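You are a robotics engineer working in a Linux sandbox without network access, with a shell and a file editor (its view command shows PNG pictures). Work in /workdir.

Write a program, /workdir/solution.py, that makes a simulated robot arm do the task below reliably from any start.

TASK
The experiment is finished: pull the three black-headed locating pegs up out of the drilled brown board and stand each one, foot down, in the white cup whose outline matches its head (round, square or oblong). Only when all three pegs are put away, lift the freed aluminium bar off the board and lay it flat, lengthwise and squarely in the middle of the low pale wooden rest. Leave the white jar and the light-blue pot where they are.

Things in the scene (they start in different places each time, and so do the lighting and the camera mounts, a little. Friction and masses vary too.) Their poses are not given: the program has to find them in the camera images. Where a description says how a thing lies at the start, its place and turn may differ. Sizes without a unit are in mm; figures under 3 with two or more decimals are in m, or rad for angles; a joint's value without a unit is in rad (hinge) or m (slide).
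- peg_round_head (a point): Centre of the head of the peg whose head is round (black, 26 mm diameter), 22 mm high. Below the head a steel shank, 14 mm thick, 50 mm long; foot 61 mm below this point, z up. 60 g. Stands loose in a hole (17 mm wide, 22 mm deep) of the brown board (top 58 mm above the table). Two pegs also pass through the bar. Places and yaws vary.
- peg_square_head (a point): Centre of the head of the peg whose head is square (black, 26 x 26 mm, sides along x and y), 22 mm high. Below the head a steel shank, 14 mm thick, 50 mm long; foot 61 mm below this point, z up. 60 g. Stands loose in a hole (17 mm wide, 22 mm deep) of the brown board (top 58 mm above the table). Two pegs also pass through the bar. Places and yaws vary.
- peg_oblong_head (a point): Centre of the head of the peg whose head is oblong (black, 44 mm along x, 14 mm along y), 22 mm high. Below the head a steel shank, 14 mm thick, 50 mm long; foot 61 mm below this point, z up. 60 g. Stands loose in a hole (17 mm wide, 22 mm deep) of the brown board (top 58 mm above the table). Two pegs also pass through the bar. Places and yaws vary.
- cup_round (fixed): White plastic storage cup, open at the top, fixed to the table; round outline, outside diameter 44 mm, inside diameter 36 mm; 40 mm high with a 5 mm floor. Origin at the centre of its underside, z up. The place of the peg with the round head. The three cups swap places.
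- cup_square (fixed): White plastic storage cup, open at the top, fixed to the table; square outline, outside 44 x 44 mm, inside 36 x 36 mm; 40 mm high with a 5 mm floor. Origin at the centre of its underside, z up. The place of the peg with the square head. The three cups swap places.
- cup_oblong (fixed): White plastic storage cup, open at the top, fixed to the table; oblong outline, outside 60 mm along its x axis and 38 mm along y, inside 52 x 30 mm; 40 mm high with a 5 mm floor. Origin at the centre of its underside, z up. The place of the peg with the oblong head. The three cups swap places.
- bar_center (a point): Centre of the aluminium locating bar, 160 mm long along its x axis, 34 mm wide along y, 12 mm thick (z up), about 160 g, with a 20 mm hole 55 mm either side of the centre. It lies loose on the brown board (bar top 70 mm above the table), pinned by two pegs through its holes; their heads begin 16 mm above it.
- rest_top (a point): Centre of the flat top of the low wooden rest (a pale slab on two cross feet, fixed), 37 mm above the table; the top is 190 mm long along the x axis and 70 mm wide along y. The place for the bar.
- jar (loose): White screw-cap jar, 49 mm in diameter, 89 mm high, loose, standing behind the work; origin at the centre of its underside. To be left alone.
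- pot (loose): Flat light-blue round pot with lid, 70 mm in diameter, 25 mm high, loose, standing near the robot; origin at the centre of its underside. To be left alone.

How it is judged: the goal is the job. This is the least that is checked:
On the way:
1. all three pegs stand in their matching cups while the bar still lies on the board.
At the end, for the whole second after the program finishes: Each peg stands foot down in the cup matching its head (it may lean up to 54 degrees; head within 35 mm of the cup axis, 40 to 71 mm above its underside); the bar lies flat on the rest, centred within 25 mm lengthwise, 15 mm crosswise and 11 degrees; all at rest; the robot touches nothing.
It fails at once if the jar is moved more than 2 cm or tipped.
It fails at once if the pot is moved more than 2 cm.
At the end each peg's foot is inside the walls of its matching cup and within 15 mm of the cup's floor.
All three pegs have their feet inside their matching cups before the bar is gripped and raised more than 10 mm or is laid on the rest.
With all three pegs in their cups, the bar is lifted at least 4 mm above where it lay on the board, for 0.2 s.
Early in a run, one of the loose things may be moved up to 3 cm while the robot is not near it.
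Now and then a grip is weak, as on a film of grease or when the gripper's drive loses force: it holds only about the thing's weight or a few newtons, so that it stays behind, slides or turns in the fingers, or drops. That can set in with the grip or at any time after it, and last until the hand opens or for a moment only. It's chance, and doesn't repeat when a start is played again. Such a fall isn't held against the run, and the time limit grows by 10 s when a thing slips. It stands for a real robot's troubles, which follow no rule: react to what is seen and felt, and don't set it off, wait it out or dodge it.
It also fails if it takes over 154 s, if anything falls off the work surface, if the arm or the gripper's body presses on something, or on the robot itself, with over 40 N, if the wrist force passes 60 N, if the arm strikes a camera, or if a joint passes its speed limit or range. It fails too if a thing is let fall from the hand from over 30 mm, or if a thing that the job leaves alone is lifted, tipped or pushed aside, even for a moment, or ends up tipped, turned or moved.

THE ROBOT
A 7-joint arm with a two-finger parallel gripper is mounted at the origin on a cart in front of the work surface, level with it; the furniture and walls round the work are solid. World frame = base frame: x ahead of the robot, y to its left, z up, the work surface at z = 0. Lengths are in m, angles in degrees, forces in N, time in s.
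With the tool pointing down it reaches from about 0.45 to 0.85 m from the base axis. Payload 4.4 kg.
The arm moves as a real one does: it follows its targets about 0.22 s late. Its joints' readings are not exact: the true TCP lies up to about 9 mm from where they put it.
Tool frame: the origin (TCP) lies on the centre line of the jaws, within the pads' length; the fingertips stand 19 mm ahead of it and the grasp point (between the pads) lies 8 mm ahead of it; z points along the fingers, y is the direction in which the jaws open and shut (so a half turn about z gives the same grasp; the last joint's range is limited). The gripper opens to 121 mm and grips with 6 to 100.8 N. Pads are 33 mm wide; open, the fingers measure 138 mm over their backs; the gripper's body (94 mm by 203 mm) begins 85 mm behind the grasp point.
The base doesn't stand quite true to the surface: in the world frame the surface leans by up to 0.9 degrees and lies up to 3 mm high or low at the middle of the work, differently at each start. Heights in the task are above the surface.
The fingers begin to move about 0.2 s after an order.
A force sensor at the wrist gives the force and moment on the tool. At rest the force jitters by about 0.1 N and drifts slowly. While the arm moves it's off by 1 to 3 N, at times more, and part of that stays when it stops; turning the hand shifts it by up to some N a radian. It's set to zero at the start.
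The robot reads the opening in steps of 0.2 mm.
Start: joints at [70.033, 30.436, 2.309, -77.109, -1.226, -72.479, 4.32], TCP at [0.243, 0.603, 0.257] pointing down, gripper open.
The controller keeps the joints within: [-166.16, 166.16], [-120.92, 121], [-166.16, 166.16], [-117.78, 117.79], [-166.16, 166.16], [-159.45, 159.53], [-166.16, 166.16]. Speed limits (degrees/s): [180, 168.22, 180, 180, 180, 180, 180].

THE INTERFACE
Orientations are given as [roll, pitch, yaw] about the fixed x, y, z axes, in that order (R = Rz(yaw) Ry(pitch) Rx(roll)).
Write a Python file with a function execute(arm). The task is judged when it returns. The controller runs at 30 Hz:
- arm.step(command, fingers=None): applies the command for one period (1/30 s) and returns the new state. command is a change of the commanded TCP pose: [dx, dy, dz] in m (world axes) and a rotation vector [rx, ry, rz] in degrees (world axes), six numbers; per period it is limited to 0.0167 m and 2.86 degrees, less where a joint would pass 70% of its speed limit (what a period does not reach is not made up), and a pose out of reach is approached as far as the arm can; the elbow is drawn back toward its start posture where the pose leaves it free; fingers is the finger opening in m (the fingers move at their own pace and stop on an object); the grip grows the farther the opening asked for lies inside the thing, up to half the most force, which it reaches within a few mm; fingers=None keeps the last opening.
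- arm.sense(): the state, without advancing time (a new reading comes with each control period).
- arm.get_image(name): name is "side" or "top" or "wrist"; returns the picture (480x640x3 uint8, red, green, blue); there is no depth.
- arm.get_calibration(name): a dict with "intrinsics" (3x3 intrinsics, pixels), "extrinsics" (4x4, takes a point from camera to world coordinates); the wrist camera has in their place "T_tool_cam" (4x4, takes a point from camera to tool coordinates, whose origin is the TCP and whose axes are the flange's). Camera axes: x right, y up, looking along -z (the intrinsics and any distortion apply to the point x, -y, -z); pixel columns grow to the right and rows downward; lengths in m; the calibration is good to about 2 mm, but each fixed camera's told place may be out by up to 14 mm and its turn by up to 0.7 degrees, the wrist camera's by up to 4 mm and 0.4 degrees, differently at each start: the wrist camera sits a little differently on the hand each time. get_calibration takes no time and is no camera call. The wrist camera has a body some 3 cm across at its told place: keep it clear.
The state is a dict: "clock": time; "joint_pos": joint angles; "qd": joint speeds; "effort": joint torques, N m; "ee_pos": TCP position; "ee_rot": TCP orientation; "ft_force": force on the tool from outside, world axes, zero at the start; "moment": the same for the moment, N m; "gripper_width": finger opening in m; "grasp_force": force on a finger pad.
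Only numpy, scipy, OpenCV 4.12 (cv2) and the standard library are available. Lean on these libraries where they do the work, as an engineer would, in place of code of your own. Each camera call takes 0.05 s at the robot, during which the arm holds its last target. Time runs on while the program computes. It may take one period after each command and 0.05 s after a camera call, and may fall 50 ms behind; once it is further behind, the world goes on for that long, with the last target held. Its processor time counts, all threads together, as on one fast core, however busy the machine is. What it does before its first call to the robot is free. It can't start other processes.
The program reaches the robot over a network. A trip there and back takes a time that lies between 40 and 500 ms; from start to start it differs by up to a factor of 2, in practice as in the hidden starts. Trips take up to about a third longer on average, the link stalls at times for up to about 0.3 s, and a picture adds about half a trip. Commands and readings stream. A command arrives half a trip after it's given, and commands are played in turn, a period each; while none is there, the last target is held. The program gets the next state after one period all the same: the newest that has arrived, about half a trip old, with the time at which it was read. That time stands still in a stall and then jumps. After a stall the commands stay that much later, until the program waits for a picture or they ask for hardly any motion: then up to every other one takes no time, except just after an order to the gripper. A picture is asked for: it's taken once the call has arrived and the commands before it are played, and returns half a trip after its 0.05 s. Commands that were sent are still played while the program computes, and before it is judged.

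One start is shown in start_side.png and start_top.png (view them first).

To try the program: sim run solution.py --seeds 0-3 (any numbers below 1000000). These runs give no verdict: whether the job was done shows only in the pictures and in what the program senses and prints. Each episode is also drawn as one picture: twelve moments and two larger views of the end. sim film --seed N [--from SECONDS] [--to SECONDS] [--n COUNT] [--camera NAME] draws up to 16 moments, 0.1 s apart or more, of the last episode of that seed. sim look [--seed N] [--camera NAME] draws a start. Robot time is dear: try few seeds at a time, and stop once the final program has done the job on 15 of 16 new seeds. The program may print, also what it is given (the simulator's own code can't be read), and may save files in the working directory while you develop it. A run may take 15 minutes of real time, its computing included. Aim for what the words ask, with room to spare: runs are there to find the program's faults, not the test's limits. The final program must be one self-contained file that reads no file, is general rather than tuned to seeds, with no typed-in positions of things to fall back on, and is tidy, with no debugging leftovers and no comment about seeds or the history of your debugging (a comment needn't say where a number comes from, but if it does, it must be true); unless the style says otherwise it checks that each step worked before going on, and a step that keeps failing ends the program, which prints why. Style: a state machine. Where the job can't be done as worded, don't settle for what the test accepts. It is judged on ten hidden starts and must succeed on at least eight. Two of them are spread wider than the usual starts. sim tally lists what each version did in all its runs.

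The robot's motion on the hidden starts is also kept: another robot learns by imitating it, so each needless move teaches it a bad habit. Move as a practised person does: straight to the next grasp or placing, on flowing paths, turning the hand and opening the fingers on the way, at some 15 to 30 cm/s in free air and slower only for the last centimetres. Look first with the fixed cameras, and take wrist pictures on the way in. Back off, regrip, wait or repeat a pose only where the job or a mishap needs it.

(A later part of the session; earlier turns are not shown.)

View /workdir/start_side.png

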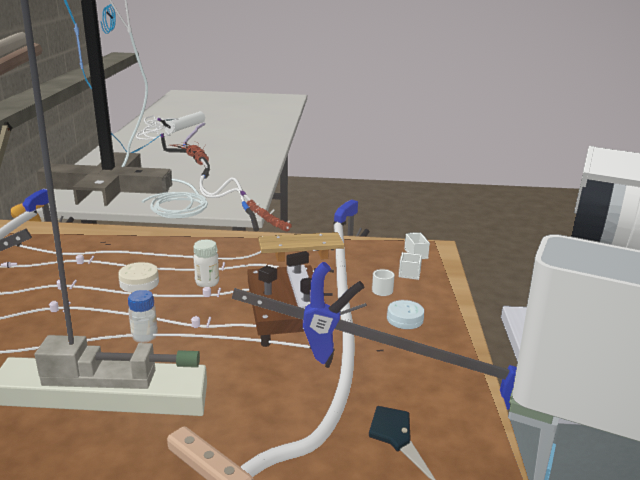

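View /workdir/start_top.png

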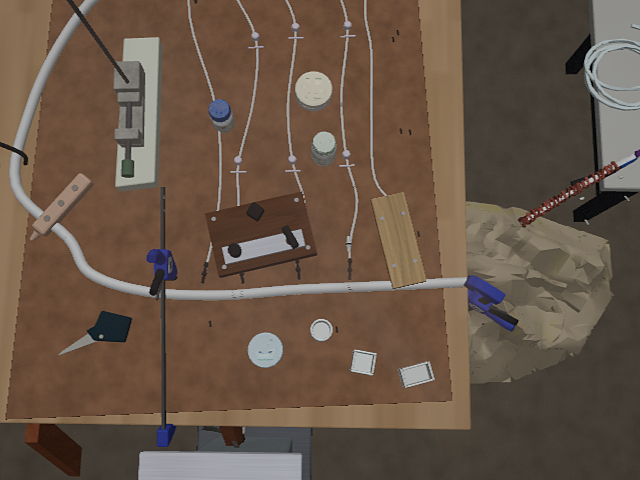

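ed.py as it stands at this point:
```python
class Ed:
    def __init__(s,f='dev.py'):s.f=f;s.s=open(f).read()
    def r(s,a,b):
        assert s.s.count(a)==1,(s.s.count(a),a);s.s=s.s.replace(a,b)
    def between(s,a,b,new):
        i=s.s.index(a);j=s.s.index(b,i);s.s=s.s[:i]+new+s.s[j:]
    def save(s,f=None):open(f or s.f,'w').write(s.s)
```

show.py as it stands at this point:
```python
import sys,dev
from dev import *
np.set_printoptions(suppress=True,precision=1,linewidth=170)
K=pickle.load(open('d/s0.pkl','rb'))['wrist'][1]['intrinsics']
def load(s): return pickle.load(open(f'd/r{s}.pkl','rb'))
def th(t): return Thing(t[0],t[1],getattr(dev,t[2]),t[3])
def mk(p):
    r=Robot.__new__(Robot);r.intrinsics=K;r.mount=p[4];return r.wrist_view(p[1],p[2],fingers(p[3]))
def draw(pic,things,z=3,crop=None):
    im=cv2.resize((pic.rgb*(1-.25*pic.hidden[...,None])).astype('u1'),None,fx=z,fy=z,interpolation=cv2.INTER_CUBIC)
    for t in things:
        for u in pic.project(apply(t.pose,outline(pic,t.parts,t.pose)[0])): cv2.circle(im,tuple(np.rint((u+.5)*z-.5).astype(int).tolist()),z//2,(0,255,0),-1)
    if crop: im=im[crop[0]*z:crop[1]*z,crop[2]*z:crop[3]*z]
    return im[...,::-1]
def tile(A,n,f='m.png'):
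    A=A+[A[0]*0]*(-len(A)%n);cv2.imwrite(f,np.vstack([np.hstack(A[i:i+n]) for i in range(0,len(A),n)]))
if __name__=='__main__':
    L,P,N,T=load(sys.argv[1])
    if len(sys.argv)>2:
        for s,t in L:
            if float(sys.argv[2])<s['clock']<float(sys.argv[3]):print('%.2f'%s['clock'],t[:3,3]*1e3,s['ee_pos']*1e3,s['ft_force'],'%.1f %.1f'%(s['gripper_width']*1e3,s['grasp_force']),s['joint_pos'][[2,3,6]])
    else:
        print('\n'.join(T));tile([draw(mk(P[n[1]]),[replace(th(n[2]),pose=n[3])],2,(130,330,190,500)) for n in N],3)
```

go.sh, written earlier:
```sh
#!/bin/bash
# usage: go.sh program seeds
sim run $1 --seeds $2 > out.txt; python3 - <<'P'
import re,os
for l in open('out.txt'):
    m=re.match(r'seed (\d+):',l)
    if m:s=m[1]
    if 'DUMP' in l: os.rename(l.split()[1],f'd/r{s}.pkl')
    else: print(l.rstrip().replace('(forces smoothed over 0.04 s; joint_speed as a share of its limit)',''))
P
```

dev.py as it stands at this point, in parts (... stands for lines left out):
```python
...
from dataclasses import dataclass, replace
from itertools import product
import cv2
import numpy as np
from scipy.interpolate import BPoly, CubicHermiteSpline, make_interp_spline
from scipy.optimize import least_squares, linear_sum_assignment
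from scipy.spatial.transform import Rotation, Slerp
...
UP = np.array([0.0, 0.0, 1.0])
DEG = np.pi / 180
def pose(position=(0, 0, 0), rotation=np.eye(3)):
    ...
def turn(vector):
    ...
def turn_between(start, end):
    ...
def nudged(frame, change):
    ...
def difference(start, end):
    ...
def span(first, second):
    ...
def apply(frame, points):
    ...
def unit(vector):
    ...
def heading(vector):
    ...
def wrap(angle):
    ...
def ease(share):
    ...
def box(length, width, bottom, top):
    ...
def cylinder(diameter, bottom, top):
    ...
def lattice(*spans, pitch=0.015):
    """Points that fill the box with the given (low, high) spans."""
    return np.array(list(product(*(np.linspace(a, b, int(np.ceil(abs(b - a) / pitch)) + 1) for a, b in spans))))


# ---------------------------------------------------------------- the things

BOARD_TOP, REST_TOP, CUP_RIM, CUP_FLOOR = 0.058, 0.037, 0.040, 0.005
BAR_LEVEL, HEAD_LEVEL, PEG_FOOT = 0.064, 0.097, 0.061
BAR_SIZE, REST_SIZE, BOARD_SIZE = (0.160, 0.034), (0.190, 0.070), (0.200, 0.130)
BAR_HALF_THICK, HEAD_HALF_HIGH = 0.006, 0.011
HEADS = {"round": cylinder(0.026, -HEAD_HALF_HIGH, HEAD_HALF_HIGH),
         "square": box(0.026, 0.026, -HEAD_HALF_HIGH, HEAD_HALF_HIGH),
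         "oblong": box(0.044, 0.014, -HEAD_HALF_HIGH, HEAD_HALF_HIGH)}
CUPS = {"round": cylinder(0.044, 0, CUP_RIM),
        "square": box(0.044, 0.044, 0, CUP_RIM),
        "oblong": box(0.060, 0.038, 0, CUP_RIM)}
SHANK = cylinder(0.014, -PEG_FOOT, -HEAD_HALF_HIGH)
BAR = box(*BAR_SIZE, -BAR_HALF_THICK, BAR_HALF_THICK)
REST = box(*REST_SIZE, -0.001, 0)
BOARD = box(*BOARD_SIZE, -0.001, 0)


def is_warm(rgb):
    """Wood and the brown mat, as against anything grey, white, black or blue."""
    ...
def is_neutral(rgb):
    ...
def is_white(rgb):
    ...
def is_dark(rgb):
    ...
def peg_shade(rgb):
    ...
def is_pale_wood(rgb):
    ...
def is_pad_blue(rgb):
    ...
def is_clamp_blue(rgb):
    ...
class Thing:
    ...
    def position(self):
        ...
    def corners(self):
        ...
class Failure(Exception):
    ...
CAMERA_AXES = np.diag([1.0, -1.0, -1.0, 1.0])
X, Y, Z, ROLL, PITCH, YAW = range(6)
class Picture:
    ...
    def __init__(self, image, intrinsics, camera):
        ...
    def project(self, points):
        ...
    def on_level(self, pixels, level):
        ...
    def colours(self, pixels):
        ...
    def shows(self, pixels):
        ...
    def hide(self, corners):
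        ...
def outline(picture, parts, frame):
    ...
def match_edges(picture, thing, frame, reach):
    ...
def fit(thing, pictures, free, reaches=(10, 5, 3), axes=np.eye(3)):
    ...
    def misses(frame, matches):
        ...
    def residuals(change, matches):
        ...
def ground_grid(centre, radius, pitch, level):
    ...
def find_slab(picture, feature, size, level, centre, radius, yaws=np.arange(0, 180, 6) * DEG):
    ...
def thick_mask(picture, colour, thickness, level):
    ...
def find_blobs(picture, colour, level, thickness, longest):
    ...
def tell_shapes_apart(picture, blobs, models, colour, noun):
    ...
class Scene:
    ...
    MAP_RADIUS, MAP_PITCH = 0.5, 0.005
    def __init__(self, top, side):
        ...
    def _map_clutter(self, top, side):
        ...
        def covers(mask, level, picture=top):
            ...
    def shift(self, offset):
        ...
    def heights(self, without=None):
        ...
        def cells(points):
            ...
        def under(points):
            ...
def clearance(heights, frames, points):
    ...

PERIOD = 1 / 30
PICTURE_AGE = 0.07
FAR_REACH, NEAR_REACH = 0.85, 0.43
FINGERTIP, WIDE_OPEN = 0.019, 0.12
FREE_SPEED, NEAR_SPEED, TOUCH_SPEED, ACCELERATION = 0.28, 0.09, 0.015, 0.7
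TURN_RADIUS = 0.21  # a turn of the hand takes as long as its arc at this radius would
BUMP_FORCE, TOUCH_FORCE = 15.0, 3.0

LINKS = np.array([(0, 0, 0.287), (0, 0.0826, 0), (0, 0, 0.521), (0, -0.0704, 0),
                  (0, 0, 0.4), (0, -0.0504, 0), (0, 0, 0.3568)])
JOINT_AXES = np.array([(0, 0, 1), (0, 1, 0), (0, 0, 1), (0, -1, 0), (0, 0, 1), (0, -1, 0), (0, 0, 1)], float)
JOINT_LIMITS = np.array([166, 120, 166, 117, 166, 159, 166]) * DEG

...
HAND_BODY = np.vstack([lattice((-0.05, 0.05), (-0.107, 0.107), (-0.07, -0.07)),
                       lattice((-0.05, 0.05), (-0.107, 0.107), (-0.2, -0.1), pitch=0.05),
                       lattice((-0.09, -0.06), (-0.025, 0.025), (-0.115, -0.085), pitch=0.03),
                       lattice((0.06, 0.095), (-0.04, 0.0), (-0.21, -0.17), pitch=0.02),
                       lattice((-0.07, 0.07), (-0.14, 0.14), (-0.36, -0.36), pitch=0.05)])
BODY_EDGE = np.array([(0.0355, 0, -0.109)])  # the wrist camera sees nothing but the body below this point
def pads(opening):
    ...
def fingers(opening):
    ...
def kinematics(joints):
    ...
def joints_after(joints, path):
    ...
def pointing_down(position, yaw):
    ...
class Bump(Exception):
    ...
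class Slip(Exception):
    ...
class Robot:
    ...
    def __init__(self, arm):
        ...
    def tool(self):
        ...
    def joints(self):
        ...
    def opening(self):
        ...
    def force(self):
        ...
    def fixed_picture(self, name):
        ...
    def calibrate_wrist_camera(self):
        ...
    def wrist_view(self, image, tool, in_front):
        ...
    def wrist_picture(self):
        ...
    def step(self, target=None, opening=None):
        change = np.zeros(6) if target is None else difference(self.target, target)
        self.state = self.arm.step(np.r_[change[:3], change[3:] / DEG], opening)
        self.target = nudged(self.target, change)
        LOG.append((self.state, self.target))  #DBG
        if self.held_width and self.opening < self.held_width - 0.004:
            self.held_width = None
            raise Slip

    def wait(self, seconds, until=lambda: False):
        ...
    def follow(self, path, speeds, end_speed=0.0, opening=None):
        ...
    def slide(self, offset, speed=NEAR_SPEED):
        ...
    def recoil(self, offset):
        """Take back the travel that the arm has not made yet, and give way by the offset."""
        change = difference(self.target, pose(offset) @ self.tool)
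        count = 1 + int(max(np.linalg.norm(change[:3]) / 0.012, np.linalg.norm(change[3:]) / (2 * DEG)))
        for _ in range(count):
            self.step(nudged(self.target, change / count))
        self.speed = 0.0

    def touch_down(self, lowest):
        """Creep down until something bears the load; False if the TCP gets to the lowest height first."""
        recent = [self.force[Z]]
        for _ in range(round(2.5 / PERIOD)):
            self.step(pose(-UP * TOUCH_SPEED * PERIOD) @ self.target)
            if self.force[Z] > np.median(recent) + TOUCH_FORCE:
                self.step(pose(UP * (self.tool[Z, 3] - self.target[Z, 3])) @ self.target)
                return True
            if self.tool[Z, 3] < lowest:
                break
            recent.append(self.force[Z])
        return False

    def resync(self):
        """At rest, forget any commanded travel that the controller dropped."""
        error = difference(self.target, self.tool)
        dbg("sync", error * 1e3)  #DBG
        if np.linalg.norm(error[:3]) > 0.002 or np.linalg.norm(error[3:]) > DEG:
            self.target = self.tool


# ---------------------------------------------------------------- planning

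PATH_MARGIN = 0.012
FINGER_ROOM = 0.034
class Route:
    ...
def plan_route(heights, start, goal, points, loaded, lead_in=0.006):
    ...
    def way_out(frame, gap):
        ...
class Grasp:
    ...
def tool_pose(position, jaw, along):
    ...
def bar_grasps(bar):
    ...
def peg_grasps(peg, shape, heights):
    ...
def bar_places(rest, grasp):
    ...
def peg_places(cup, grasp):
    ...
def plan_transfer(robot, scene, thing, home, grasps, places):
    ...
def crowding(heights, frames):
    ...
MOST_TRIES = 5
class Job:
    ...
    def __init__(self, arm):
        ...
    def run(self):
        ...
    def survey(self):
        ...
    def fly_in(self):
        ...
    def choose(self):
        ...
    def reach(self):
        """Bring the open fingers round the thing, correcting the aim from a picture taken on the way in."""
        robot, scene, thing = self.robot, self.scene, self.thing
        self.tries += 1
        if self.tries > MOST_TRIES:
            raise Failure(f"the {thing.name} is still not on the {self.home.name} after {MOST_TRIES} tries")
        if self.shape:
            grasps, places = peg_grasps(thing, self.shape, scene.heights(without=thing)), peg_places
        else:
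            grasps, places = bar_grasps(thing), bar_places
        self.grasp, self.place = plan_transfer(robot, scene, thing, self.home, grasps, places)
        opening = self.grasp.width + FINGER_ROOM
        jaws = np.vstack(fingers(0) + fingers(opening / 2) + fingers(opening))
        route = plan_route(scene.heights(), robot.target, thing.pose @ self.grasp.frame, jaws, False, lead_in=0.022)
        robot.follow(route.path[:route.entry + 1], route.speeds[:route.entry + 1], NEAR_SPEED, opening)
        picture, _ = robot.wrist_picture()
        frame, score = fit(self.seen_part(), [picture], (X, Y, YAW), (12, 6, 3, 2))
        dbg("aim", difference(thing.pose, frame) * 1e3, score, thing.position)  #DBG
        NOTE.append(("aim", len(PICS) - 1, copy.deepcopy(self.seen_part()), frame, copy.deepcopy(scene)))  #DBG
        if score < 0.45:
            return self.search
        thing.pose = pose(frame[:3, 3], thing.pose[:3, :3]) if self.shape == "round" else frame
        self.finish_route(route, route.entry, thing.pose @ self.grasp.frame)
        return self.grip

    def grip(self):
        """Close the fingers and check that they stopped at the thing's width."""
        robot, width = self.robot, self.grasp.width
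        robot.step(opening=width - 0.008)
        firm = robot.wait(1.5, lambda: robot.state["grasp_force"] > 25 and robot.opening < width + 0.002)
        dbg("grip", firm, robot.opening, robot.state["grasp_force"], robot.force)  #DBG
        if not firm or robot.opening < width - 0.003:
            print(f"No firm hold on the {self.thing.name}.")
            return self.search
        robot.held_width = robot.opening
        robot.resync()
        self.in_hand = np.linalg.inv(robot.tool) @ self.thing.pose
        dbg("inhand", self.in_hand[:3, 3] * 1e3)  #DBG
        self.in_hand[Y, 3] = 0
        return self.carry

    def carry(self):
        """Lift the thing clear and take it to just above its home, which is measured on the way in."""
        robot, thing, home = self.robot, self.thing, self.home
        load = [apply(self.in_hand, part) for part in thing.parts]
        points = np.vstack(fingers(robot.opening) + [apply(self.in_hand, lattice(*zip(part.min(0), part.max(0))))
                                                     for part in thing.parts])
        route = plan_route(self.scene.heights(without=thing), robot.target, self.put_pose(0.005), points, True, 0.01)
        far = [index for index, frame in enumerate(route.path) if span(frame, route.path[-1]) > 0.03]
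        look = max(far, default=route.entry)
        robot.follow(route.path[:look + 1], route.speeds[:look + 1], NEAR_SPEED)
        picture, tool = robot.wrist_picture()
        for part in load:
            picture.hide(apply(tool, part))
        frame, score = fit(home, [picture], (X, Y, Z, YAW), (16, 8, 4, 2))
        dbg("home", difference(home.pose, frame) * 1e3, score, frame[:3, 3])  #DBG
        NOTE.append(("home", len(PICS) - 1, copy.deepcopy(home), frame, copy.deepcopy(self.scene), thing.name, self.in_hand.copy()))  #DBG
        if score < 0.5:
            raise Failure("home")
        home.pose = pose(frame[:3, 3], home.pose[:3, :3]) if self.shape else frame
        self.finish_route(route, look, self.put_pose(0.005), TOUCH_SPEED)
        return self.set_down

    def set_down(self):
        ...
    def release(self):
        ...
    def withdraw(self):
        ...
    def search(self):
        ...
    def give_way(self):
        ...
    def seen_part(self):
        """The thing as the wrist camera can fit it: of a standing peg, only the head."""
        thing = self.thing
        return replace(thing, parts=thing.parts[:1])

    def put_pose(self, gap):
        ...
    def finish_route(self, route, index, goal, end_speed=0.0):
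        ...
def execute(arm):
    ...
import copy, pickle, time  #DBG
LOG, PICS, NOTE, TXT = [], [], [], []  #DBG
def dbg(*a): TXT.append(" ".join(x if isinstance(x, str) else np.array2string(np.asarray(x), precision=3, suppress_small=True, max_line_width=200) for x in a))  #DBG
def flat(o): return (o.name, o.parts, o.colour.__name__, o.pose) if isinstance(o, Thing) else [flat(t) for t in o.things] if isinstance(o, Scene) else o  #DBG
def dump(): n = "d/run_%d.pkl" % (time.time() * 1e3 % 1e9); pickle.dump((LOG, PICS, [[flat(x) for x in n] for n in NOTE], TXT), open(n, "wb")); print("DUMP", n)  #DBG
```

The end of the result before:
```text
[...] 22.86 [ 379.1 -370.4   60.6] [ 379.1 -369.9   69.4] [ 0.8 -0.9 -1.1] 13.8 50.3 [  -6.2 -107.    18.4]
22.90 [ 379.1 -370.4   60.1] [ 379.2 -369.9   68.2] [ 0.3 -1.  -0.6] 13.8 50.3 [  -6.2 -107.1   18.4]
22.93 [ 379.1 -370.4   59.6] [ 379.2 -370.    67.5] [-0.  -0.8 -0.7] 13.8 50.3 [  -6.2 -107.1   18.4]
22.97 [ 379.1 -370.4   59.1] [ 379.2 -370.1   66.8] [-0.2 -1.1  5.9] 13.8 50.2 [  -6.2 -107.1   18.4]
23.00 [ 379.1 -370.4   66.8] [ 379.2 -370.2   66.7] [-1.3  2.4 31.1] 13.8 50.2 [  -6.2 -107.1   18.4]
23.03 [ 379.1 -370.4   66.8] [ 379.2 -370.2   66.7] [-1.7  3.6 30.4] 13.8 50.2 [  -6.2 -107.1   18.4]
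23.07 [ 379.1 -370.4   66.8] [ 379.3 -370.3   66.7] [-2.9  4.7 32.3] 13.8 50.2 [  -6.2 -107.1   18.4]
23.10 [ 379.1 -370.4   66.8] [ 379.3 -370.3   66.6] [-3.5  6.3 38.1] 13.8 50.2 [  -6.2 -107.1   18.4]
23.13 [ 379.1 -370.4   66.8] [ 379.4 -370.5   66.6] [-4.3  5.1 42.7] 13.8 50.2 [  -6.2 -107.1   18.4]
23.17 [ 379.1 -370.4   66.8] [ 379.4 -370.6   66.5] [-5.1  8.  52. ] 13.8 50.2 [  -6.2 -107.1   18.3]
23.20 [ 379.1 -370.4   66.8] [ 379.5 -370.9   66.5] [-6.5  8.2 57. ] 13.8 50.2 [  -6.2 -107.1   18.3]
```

```bash
cd /workdir; python3 - <<'E'
from ed import *
e=Ed()
e.between("    def touch_down","    def resync",'''    def touch_down(self, lowest):
        """Sink until something bears the load; False if the TCP gets to the lowest height first.

        The arm is stiff and answers late, so the target is never let get far below the measured pose.
        """
        forces = [self.force[Z]]
        for count in range(round(5 / PERIOD)):
            lead = self.tool[Z, 3] - self.target[Z, 3]
            if count * PERIOD > 1 and lead > 2 * TOUCH_LEAD:
                self.resync()
            self.step(pose(-UP * np.clip(TOUCH_LEAD - lead, 0.00003, TOUCH_SPEED * PERIOD)) @ self.target)
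            if self.force[Z] > np.median(forces) + TOUCH_FORCE:
                self.step(pose(UP * min(self.tool[Z, 3] - self.target[Z, 3], 0.015)) @ self.target)
                return True
            if self.tool[Z, 3] < lowest:
                break
            forces.append(self.force[Z])
        return False

''')
e.r("BUMP_FORCE, TOUCH_FORCE = 15.0, 3.0","BUMP_FORCE, TOUCH_FORCE, TOUCH_LEAD = 15.0, 3.0, 0.0014")
e.r("SHANK = cylinder(0.014, -PEG_FOOT, -HEAD_HALF_HIGH)","SHANK = cylinder(0.014, -PEG_FOOT, -HEAD_HALF_HIGH)\nSHANK_ABOVE_BOARD = cylinder(0.014, BOARD_TOP - HEAD_LEVEL, -HEAD_HALF_HIGH)")
e.r("robot.follow(route.path[:route.entry + 1], route.speeds[:route.entry + 1], NEAR_SPEED, opening)","look = route.entry + 3\n        robot.follow(route.path[:look + 1], route.speeds[:look + 1], NEAR_SPEED, opening)")
e.r("self.finish_route(route, route.entry,","self.finish_route(route, look,")
e.r("self.opening < self.held_width - 0.004","self.opening < self.held_width - 0.0006 and self.state['grasp_force'] < 1")
e.r("        robot.step(opening=width - 0.008)\n",'''        robot.step(opening=width - 0.0015)
        robot.wait(0.2)
        picture, _ = robot.wrist_picture()
        frame, score = fit(self.seen_part(), [picture], (X, Y), (10, 4, 2))
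        dbg("close", difference(self.thing.pose, frame)[:2] * 1e3, score)  #DBG
        NOTE.append(("close", len(PICS) - 1, copy.deepcopy(self.seen_part()), frame, copy.deepcopy(self.scene)))  #DBG
        if score > 0.5:
            self.thing.pose = frame
''')
e.r('robot.state["grasp_force"] > 25','robot.state["grasp_force"] > 5')
e.r("parts=thing.parts[:1])","parts=[thing.parts[0], SHANK_ABOVE_BOARD]) if self.shape else thing")
e.r("self.put_pose(0.005), TOUCH","self.put_pose(0.007), TOUCH")
e.save()
E
./go.sh dev.py 1-3; for i in 3 2 1; do python3 show.py $i | grep -v -E "^(pic|sync|==)"; done;  python3 show.py 1 5 10 | awk 'NR%2'
```

View /workdir/m.png

```text
seed 1: ran (9.06 s, 0.15 s of it while the program computed)
  peaks : {'wrist_N': 1.74, 'joint_speed': 0.2}
  printed:
    The oblong peg slipped out of the fingers.
    Stopped: search.
seed 2: ran (9.08 s, 0.17 s of it while the program computed)
  peaks : {'wrist_N': 1.74, 'joint_speed': 0.25}
  printed:
    The oblong peg slipped out of the fingers.
    Stopped: search.
seed 3: stopped at 33.22 s: the force at the wrist passed 60 N (33.22 s, 0.19 s of it while the program computed)
  peaks : {'wrist_N': 64.42, 'joint_speed': 0.38}
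  printed:
seed 1 drawn, picture: /workdir/pics/film_17_1.png
seed 2 drawn, picture: /workdir/pics/film_17_2.png
seed 3 drawn, picture: /workdir/pics/film_17_3.png
3 run
pads [-0.57   0.488 -1.344] 0.945
bar [ 0.524 -0.121  0.06 ] 0.984
plan round peg 0.391 0.026 -92.069 -92.458 0. 0. 0. 0.
aim [    3.373     5.722     0.        0.        0.    -1248.795] 0.899 [ 0.526 -0.176  0.093]
close [-0.138  1.275] 0.738
grip True 0.025 18.583 [ 0.022 -0.202 -0.342]
inhand [-1.174  0.317  2.413]
home [ -1.002  12.044 -11.709   0.      0.     30.557] 0.949 [ 0.292 -0.304 -0.015]
touch True [-0.051  0.153  8.243] [-0.902  0.206  9.083]
left [  -0.307   -1.459    0.      -0.      -0.    -790.122] 0.679
plan oblong peg 0.548 0.014 -141.413 -134.503 0. 0. 0. 0.
aim [ 5.642  6.628  0.     0.     0.    12.471] 0.862 [ 0.52  -0.066  0.093]
close [-0.727 -0.865] 0.839
grip True 0.014 44.578 [-0.6    0.366  0.736]
inhand [ 1.338 -0.119  2.667]
home [ 0.903  6.119 -7.98   0.     0.     9.4  ] 0.954 [ 0.374 -0.261 -0.012]
touch True [0.176 0.248 4.913] [-0.916  0.812  7.985]
left [ 0.161 -0.179  0.     0.     0.    23.403] 0.831
plan square peg 0.157 0.026 -130.332 -137.232 0. 0. 0. 0.
aim [  2.58    5.577   0.      0.      0.    -38.271] 0.678 [ 0.589 -0.117  0.093]
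close [0.967 0.815] 0.752
grip True 0.026 43.832 [-0.31  -0.297 -0.601]
inhand [-1.103 -0.193  2.179]
home [ 2.024  9.169 -8.101  0.     0.    -5.409] 0.987 [ 0.396 -0.391 -0.012]
touch True [ 0.207  0.178 -4.29 ] [-0.603  0.058  4.549]
left [ -0.654   3.737   0.     -0.     -0.    -15.055] 0.748
plan bar 1.939 0.034 -87.04 -173.042 0. 0. 0. 0.
aim [2.23  8.989 0.    0.    0.    3.789] 0.993 [ 0.524 -0.121  0.06 ]
close [-0.844 -2.532] 0.945
grip True 0.034 7.699 [-0.644 -0.379  0.752]
inhand [ 2.738  0.477 16.396]
home [ -0.929  -1.476 -39.958   0.      0.    -31.565] 0.887 [ 0.562 -0.342 -0.006]
pads [-3.202  1.176  0.671] 0.946
bar [ 0.535 -0.11   0.064] 0.995
plan oblong peg 1.781 0.014 -32.308 -120.106 0. 2.372 0. 0.
aim [6.319 7.594 0.    0.    0.    4.671] 0.722 [ 0.52  -0.165  0.097]
close [0.056 0.874] 0.627
grip True 0.014 10.522 [-0.16   0.496  1.117]
inhand [-0.398 -0.567  2.197]
pads [-2.608 -2.253 -0.335] 0.774
bar [ 0.553 -0.08   0.059] 0.985
plan oblong peg 1.543 0.014 -36.618 -118.35 0. 0.672 0. 0.
aim [  3.281   9.222   0.      0.      0.    -13.98 ] 0.833 [ 0.567 -0.134  0.092]
close [-1.066  1.124] 0.863
grip True 0.014 31.698 [-1.084 -0.113  0.864]
inhand [-1.515 -0.113  2.175]
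5.02 [ 569.7 -125.   109.2] [ 567.8 -132.6  131.8] [-0.8 -0.2  1.2] 48.0 0.0 [-14.  -94.   18.9]
5.09 [ 569.9 -124.5  103.2] [ 568.3 -131.   127. ] [-1.1  0.4  0.8] 48.0 0.0 [-13.8 -94.3  19.2]
5.15 [ 569.9 -124.5   97.8] [ 568.8 -129.4  122.7] [-0.8  0.3  0.7] 48.0 0.0 [-13.5 -94.5  19.5]
5.22 [ 569.9 -124.5   95.2] [ 569.3 -127.6  117.3] [-0.7  1.  -0. ] 48.0 0.0 [-13.3 -94.8  19.9]
5.29 [ 569.9 -124.5   93.9] [ 569.8 -125.7  111. ] [-1.2  0.1 -0. ] 48.0 0.0 [-12.9 -95.1  20.2]
5.36 [ 569.9 -124.5   93.9] [ 569.9 -124.6  105.5] [-0.7 -0.  -0.4] 48.0 0.0 [-12.6 -95.4  20.4]
5.42 [ 569.9 -124.5   93.9] [ 569.9 -124.2  101.5] [-0.7  0.3 -1.1] 48.0 0.0 [-12.4 -95.7  20.6]
5.48 [ 569.9 -124.5   93.9] [ 569.8 -124.1   98.2] [-0.9  0.8 -0.7] 48.0 0.0 [-12.1 -95.9  20.8]
5.73 [ 569.9 -124.5   93.9] [ 570.  -124.4   94.3] [-1.   0.6  0. ] 23.5 0.0 [-11.3 -96.2  21.3]
5.81 [ 569.9 -124.5   93.9] [ 570.  -124.4   94.1] [-1.1  0.2  0.1] 14.9 0.0 [-11.2 -96.2  21.3]
5.87 [ 569.9 -124.5   95. ] [ 570.  -124.5   94.1] [-0.7  0.5  0.7] 13.8 50.3 [-11.1 -96.3  21.4]
5.94 [ 569.9 -124.5   97.6] [ 570.  -124.4   94.1] [-1.4  0.3  0.2] 13.8 50.3 [-11.  -96.3  21.5]
6.00 [ 569.9 -124.5  103.2] [ 570.  -124.4   94.1] [-1.5 -0.  -0.5] 13.8 50.3 [-10.9 -96.3  21.6]
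6.07 [ 569.9 -124.5  109.2] [ 570.2 -124.3   94.6] [-0.8  0.3 -0.6] 14.0 6.7 [-10.7 -96.4  21.7]
6.13 [ 569.9 -124.5  115.2] [ 570.3 -124.3   95.9] [-0.1  0.8 -0.8] 14.0 2.6 [-10.5 -96.4  21.8]
6.20 [ 569.9 -124.5  121.2] [ 569.5 -124.1   98.4] [-1.4  1.3 -0.7] 14.0 2.5 [-10.4 -96.3  22. ]
6.28 [ 569.9 -124.5  127.2] [ 569.4 -124.1  103.2] [-1.   0.5 -0.5] 14.0 2.5 [-10.3 -96.2  22.2]
6.34 [ 569.9 -124.5  133.6] [ 569.7 -124.3  108.5] [-1.6  0.1 -1. ] 14.0 2.5 [-10.1 -95.9  22.4]
6.40 [ 567.6 -125.2  140.6] [ 569.9 -124.4  113.6] [-1.   1.   0.1] 14.0 2.5 [-10.  -95.7  22.6]
6.47 [ 561.6 -126.8  145.8] [ 570.2 -124.3  120.2] [ 0.   0.2 -1. ] 14.0 2.5 [ -9.9 -95.4  22.8]
6.54 [ 553.8 -129.   149.6] [ 570.1 -124.3  126.2] [-0.5  1.2 -0.2] 13.1 0.0 [ -9.8 -95.1  23.1]
6.60 [ 553.8 -129.   149.6] [ 569.4 -124.2  131.6] [-0.1  0.6 -0.4] 12.7 0.0 [ -9.8 -95.   23.7]
6.67 [ 553.8 -129.   149.6] [ 567.1 -124.8  137.5] [-0.6  0.5  0.9] 12.6 0.0 [-10.  -95.   24.8]
6.73 [ 553.8 -129.   149.6] [ 563.5 -126.7  142.9] [-1.3 -0.8  1.4] 12.6 0.0 [-10.4 -95.2  26.2]
6.80 [ 553.8 -129.   149.6] [ 560.1 -128.3  146.8] [-1.5  0.6 -0.4] 12.6 0.0 [-10.7 -95.4  27.4]
6.87 [ 553.8 -129.   149.6] [ 557.8 -128.9  148.8] [-0.7  0.4  0.4] 12.6 0.0 [-10.8 -95.5  28.2]
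6.92 [ 553.8 -129.   149.6] [ 556.5 -128.7  149.4] [-1.   1.   0.1] 12.6 0.0 [-10.8 -95.7  28.7]
7.01 [ 553.8 -129.   149.6] [ 555.2 -128.6  149.6] [-0.9  0.2  0.1] 12.6 0.0 [-10.8 -95.8  29.1]
7.08 [ 553.8 -129.   149.6] [ 554.6 -128.5  149.5] [-0.8  0.3  0.3] 12.6 0.0 [-10.7 -95.9  29.4]
7.13 [ 553.8 -129.   149.6] [ 554.4 -128.4  149.5] [-1.   0.5  0.3] 12.6 0.0 [-10.5 -95.9  29.5]
7.21 [ 553.8 -129.   149.6] [ 554.2 -128.4  149.5] [-1.   0.1 -0.1] 12.6 0.0 [-10.3 -96.   29.7]
7.28 [ 553.8 -129.   149.6] [ 554.  -128.4  149.6] [-0.8  0.1 -0.2] 12.6 0.0 [-10.1 -96.1  29.8]
7.33 [ 553.8 -129.   149.6] [ 553.9 -128.5  149.7] [-1.   0.4  0.1] 12.6 0.0 [-10.  -96.1  29.9]
7.41 [ 553.8 -129.   149.6] [ 553.7 -128.5  149.8] [-1.   0.1  0.3] 12.6 0.0 [ -9.8 -96.1  30.1]
7.47 [ 553.8 -129.   149.6] [ 553.6 -128.6  149.8] [-1.1  0.4  0.2] 12.6 0.0 [ -9.6 -96.2  30.2]
7.54 [ 553.8 -129.   149.6] [ 553.6 -128.6  149.9] [-1.2  0.3  0.1] 12.6 0.0 [ -9.4 -96.2  30.3]
```

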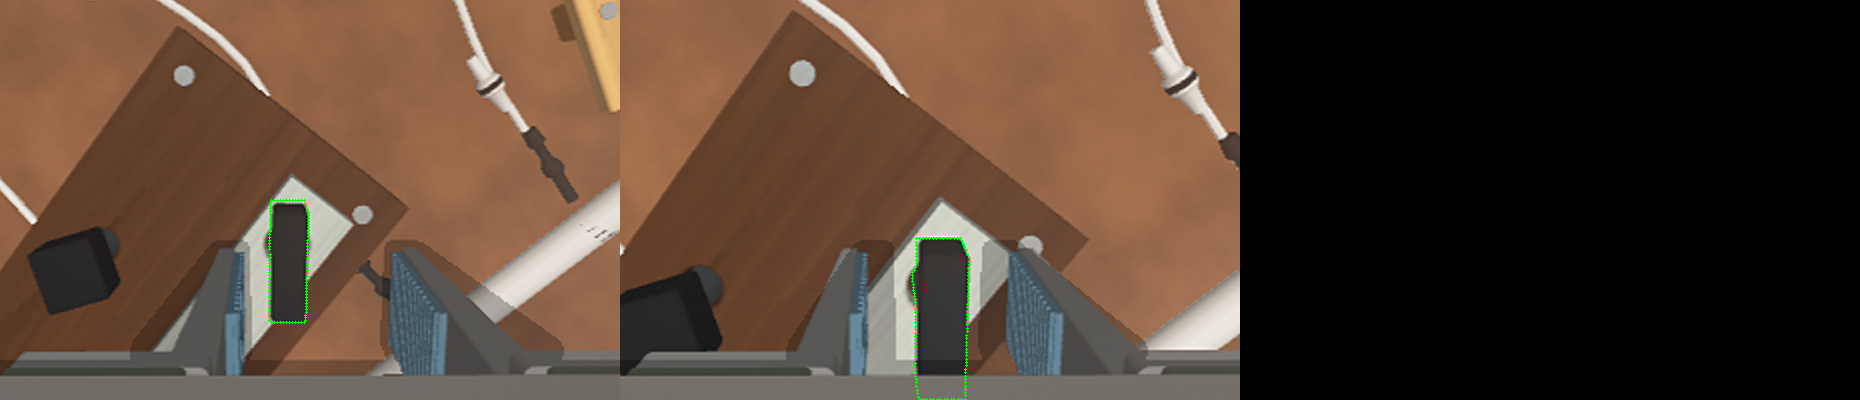

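```bash
cd /workdir; cat > t6.py <<'E'
from show import *
import itertools
for sd in sys.argv[1:]:
    L,P,N,T=load(sd)
    print(sd,[(round(g[0]['clock'],1),k,round(g[0]['gripper_width']*1e3,1),len(g)) for k,g in ((k,list(g)) for k,g in itertools.groupby([s for s,_ in L],lambda s:round(s['grasp_force']))) if len(g)>2])
    print([round(float(t.split()[2])-float(t.split()[1]),3) for t in T if t.startswith('pic')])
E
python3 t6.py 0 1 2 3; python3 show.py 3 >/dev/null; python3 -c "
from show import *
tile([draw(mk(load(s)[1][k]),[],1) for s,k in ((1,-1),(2,-1),(3,-1),(3,0),(1,0),(3,-3))],3,'m2.png')"
```

View /workdir/m.png

View /workdir/m2.png

```text
0 [(0.6, 0, 121.0, 147), (5.8, 50, 24.9, 6), (6.0, 25, 25.3, 78), (8.8, 50, 24.9, 8), (9.1, 0, 27.5, 100), (12.8, 50, 25.8, 87), (15.8, 0, 28.4, 98), (19.5, 50, 13.8, 109)]
[0.133, 0.141, 0.133, 0.142, 0.183, 0.133, 0.141, 0.192, 0.142]
1 [(0.7, 0, 121.0, 139), (5.9, 50, 13.8, 5), (6.1, 3, 14.0, 3), (6.2, 2, 14.0, 10), (6.5, 0, 13.1, 31)]
[0.183, 0.175, 0.192, 0.175]
2 [(0.6, 0, 121.0, 142), (5.9, 50, 13.8, 5), (6.2, 2, 14.0, 10), (6.5, 0, 13.5, 32)]
[0.167, 0.175, 0.175, 0.175]
3 [(0.7, 0, 121.0, 143), (6.1, 29, 25.1, 92), (9.4, 0, 25.8, 92), (13.1, 50, 13.8, 121), (17.3, 0, 14.4, 85), (20.7, 50, 25.8, 4), (20.9, 14, 25.8, 190), (27.4, 15, 25.8, 6), (27.6, 14, 25.8, 5), (28.1, 0, 59.3, 78), (31.1, 48, 33.7, 56)]
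[0.167, 0.158, 0.167, 0.25, 0.183, 0.217, 0.167, 0.217, 0.184, 0.166, 0.166, 0.166, 0.183, 0.183, 0.167, 0.192]
```

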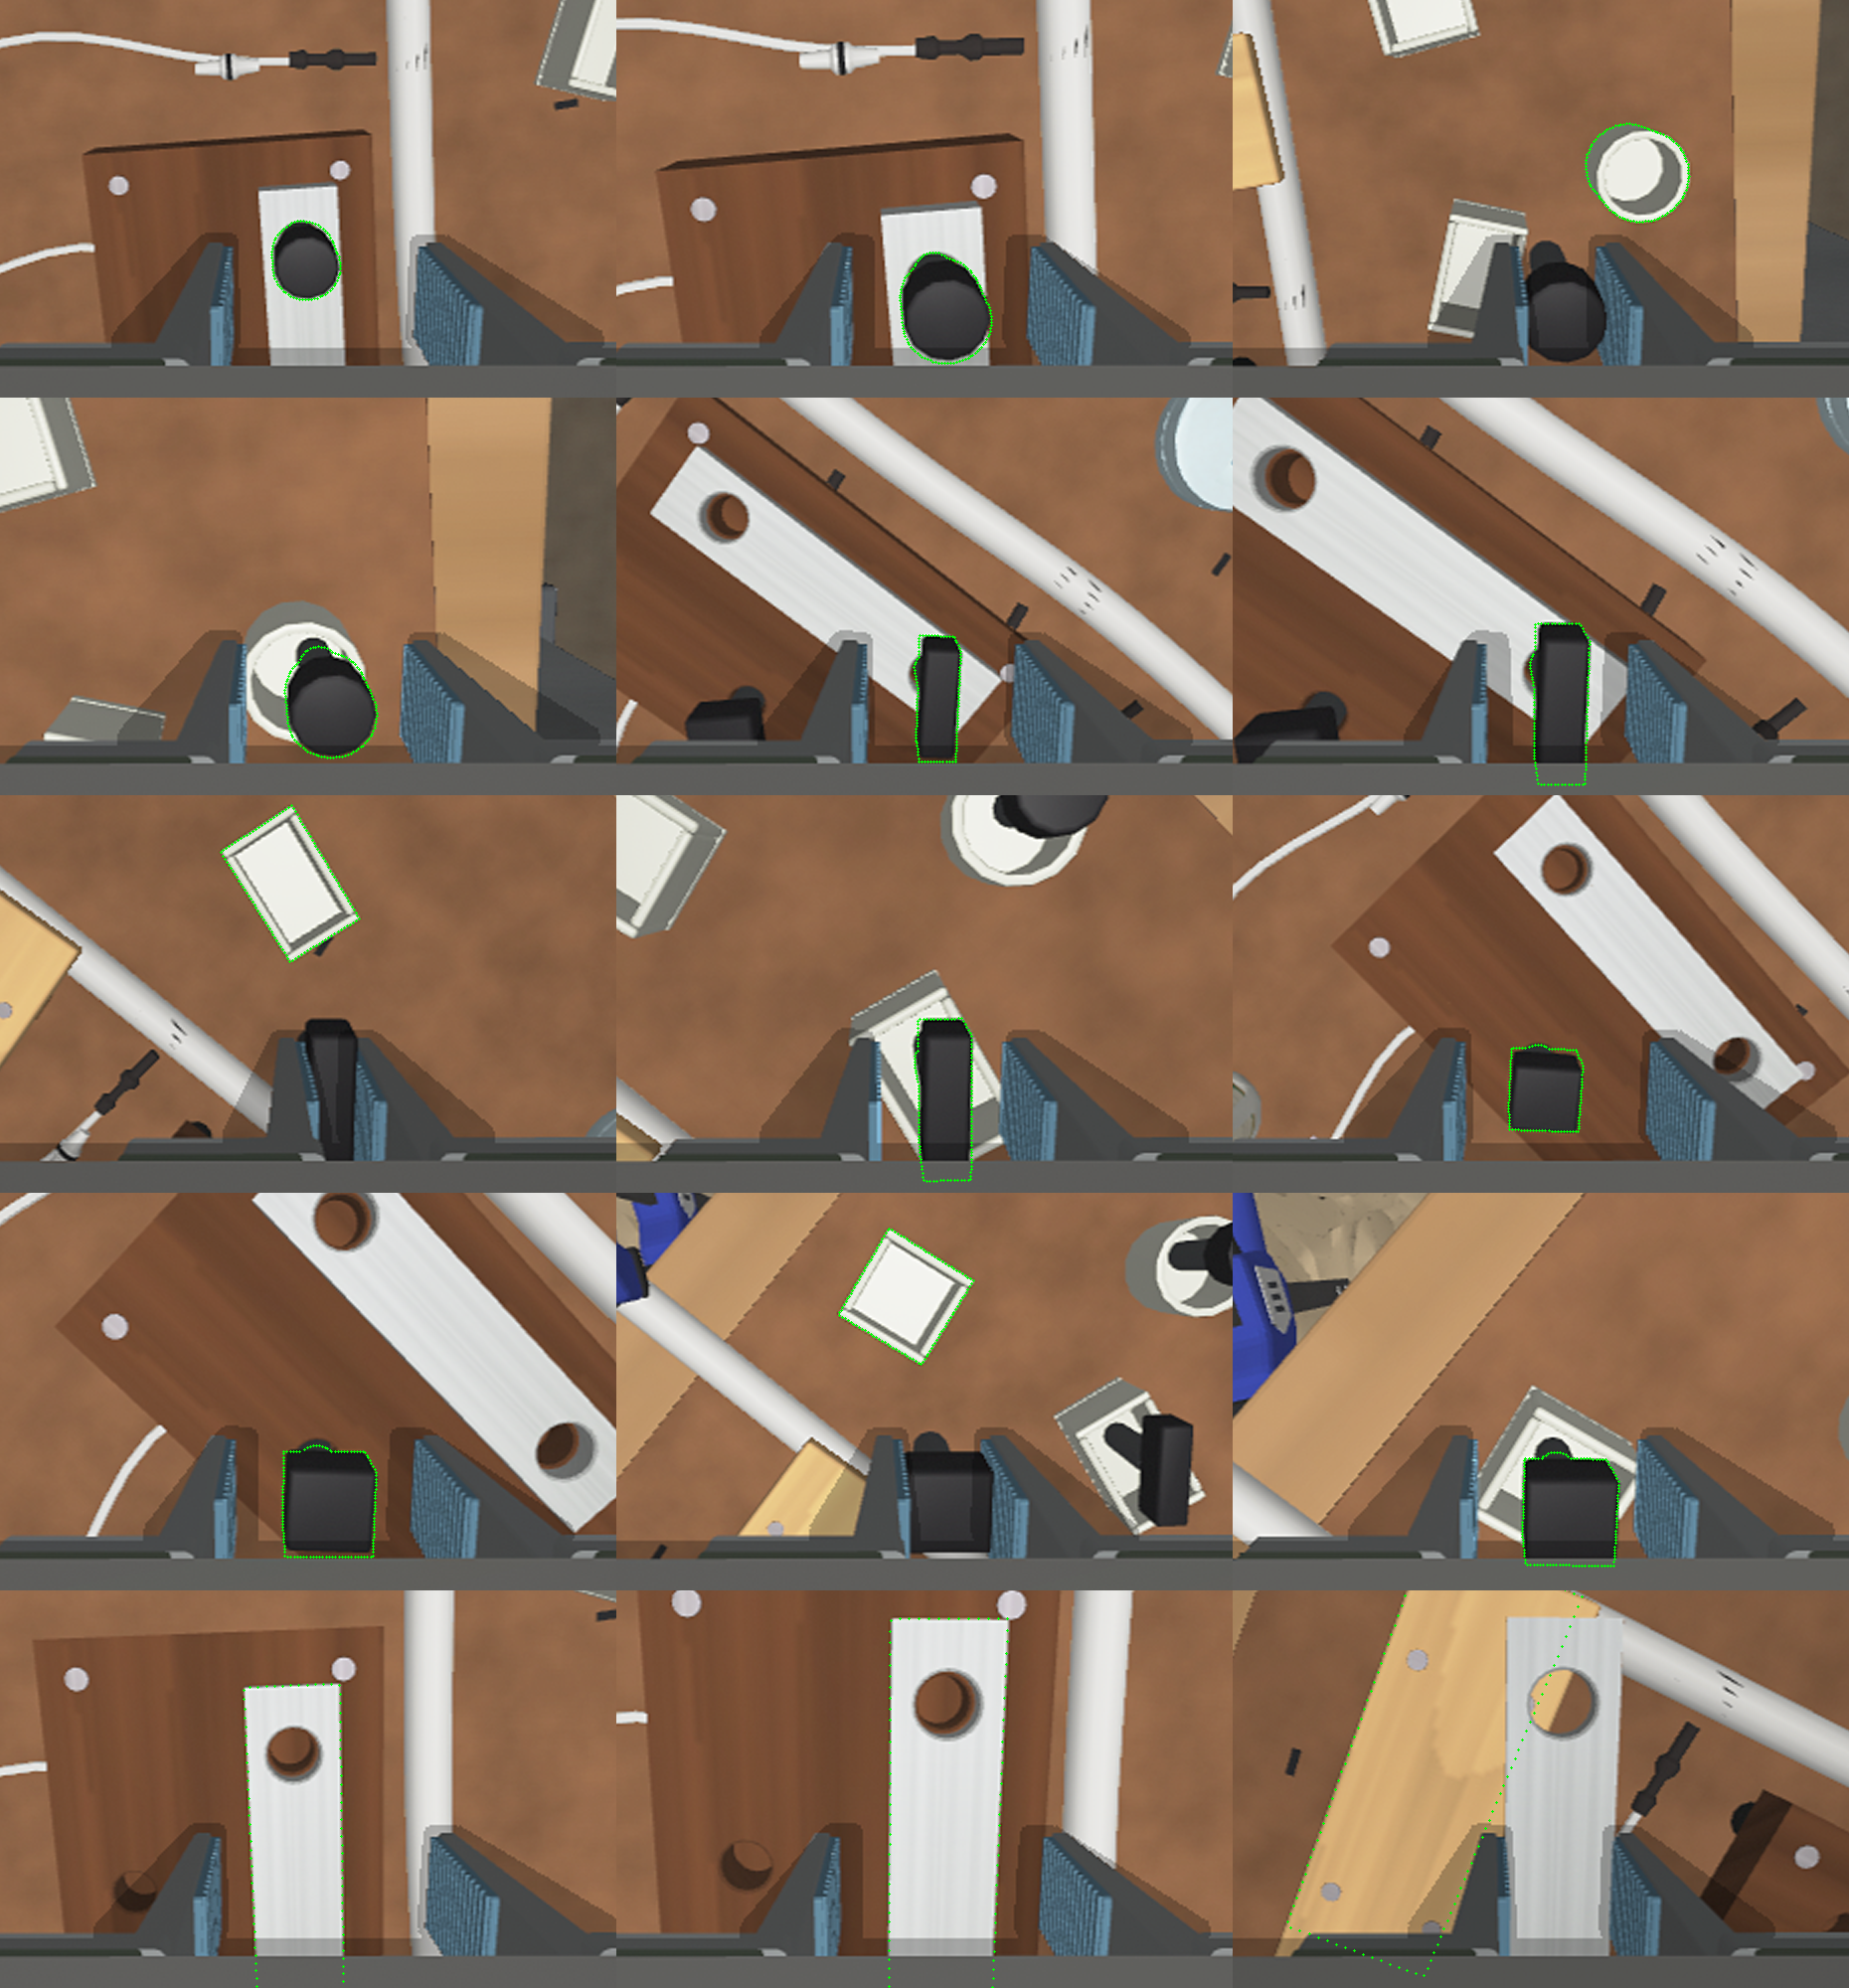

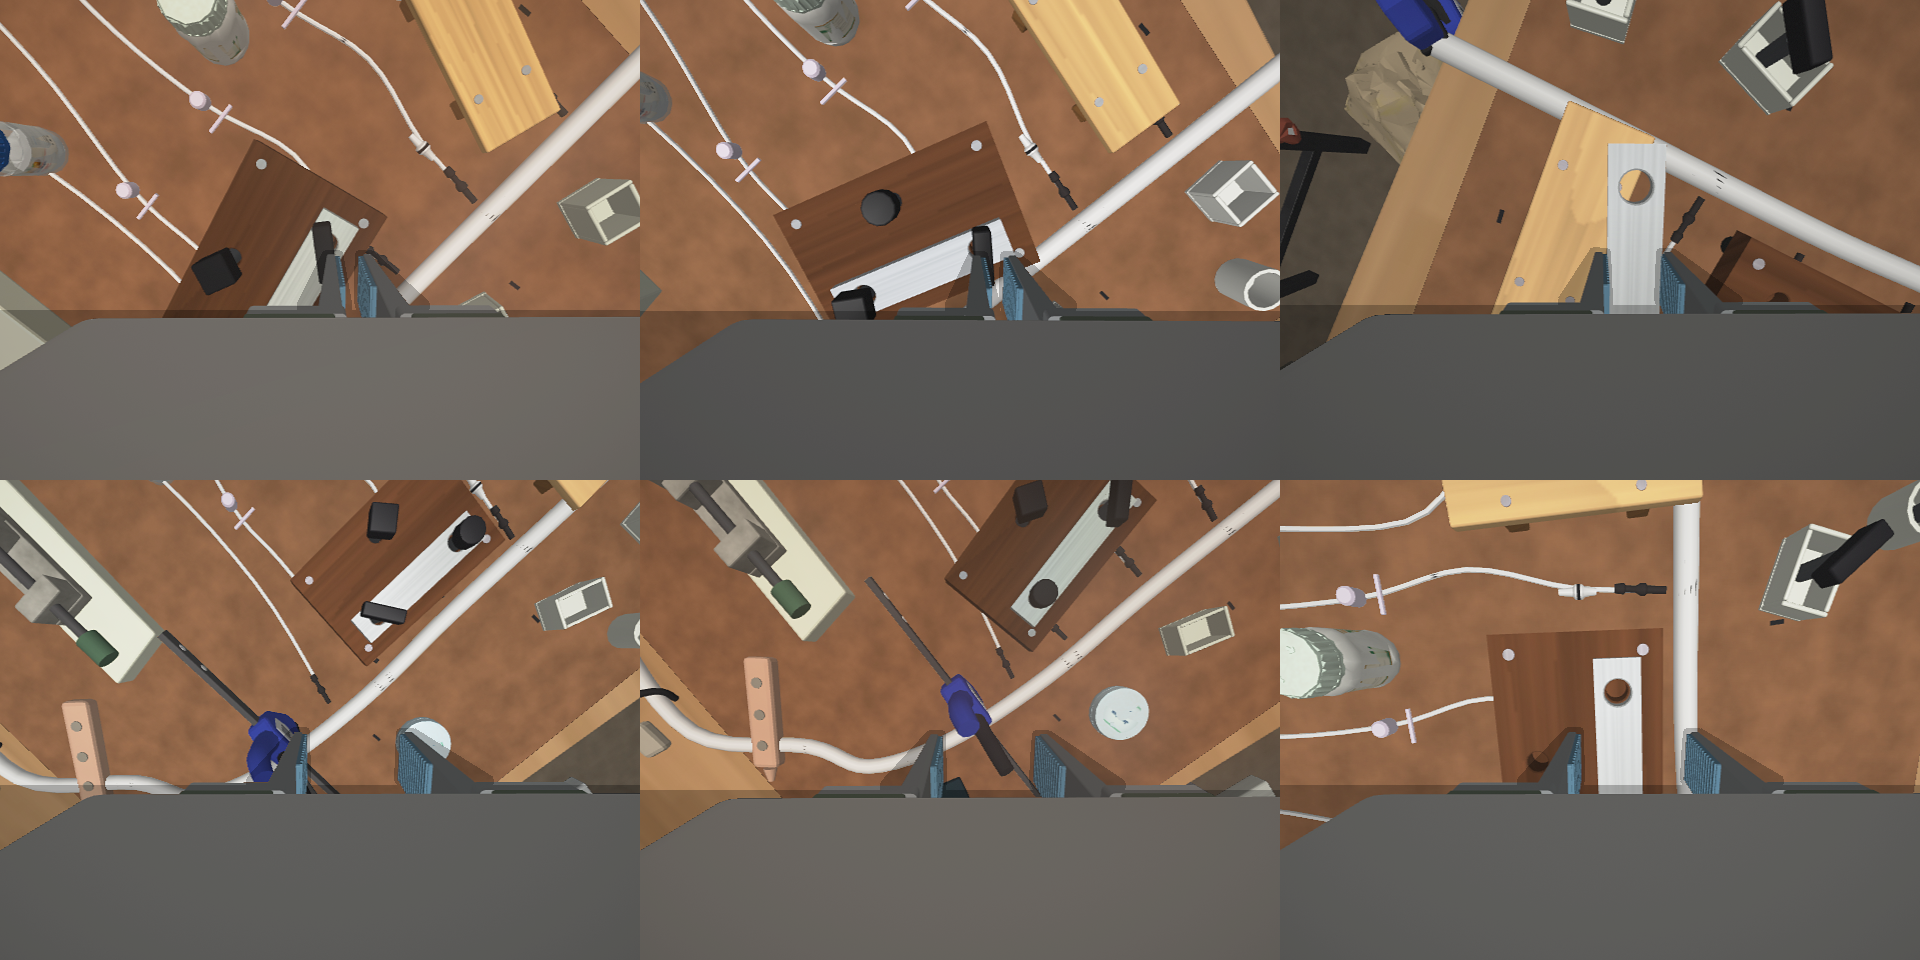

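```bash
cd /workdir; cat > t7.py <<'E'
from show import *
np.set_printoptions(precision=1)
for sd in sys.argv[1:]:
    L,P,N,T=load(sd);S={s['clock']:s for s,_ in L};ts=sorted(S)
    sp=CubicHermiteSpline(ts,[S[t]['joint_pos'] for t in ts],[S[t]['qd'] for t in ts])
    ab=[[float(x) for x in t.split()[1:]] for t in T if t.startswith('pic')]
    def at(k,age):
        p=list(P[k]);p[2]=kinematics(sp(ab[k][1]-age)*DEG)[0];return p
    def cmp(k,k2,t,name,free):
        f2,s2=fit(t,[mk(P[k2])],free,(12,6,3,2));f1,s1=fit(t,[mk(P[k])],free,(14,6,3,2));rel=np.linalg.inv(P[k][2])@f1
        ages=np.arange(.03,.16,.002);d=np.array([(at(k,a)[2]@rel-f2)[:3,3] for a in ages]);i=np.linalg.norm(d[:,:2],axis=1).argmin()
        print(sd,name,'dur %.3f age %.3f v %.2f'%(ab[k][1]-ab[k][0],ages[i],np.linalg.norm(d[20,:2]-d[25,:2])/.01),d[i]*1e3,round(s1,2),round(s2,2))
    for i,n in enumerate(N):
        t=replace(th(n[2]),pose=n[3])
        if n[0]=='close':
            k=n[1];pic=mk(P[k]);pic.hidden[:308]=0
            ws=np.arange(.02,.07,.0005);sc=[]
            for w in ws:
                pt,nn,e,c=match_edges(pic,Thing('',pads(w),is_pad_blue,0),P[k][2],3);sc.append(np.exp(-.5*((pic.project(apply(P[k][2],pt))-e)*nn).sum(1)**2).sum())
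            print(sd,'   fingers dur %.3f age %.3f'%(ab[k][1]-ab[k][0],(ws[np.argmax(sc)]-P[k][3])/.16))
            if i==1:cmp(0,k,t,'flyin',(X,Y))
        if n[0]=='home' and i+1<len(N) and N[i+1][0]=='left' and 'cup' in t.name:cmp(n[1],N[i+1][1],t,t.name,(X,Y))
E
python3 t7.py 0 1 2 3
```

```text
0 round cup dur 0.133 age 0.086 v 0.22 [ 0.2 -0.8  0.6] 0.97 0.55
0 square cup dur 0.133 age 0.084 v 0.21 [ 0.2 -1.   0.4] 0.96 0.62
1    fingers dur 0.192 age 0.086
1 flyin dur 0.183 age 0.096 v 0.31 [ 2.1 -0.6 -0. ] 0.63 0.86
2    fingers dur 0.175 age 0.078
2 flyin dur 0.167 age 0.096 v 0.26 [-2.5  0.9 -0. ] 0.48 0.64
3    fingers dur 0.167 age 0.070
3 flyin dur 0.167 age 0.088 v 0.28 [-1.5  0.4  0. ] 0.76 0.74
3 round cup dur 0.250 age 0.112 v 0.17 [ 0.  -0.1  1.6] 0.95 0.58
3    fingers dur 0.167 age 0.070
3 oblong cup dur 0.217 age 0.106 v 0.21 [-0.2  0.2  1.4] 0.95 0.86
3    fingers dur 0.166 age 0.070
3 square cup dur 0.166 age 0.094 v 0.22 [ 0.5 -0.5  0.8] 0.99 0.81
3    fingers dur 0.167 age 0.067
```

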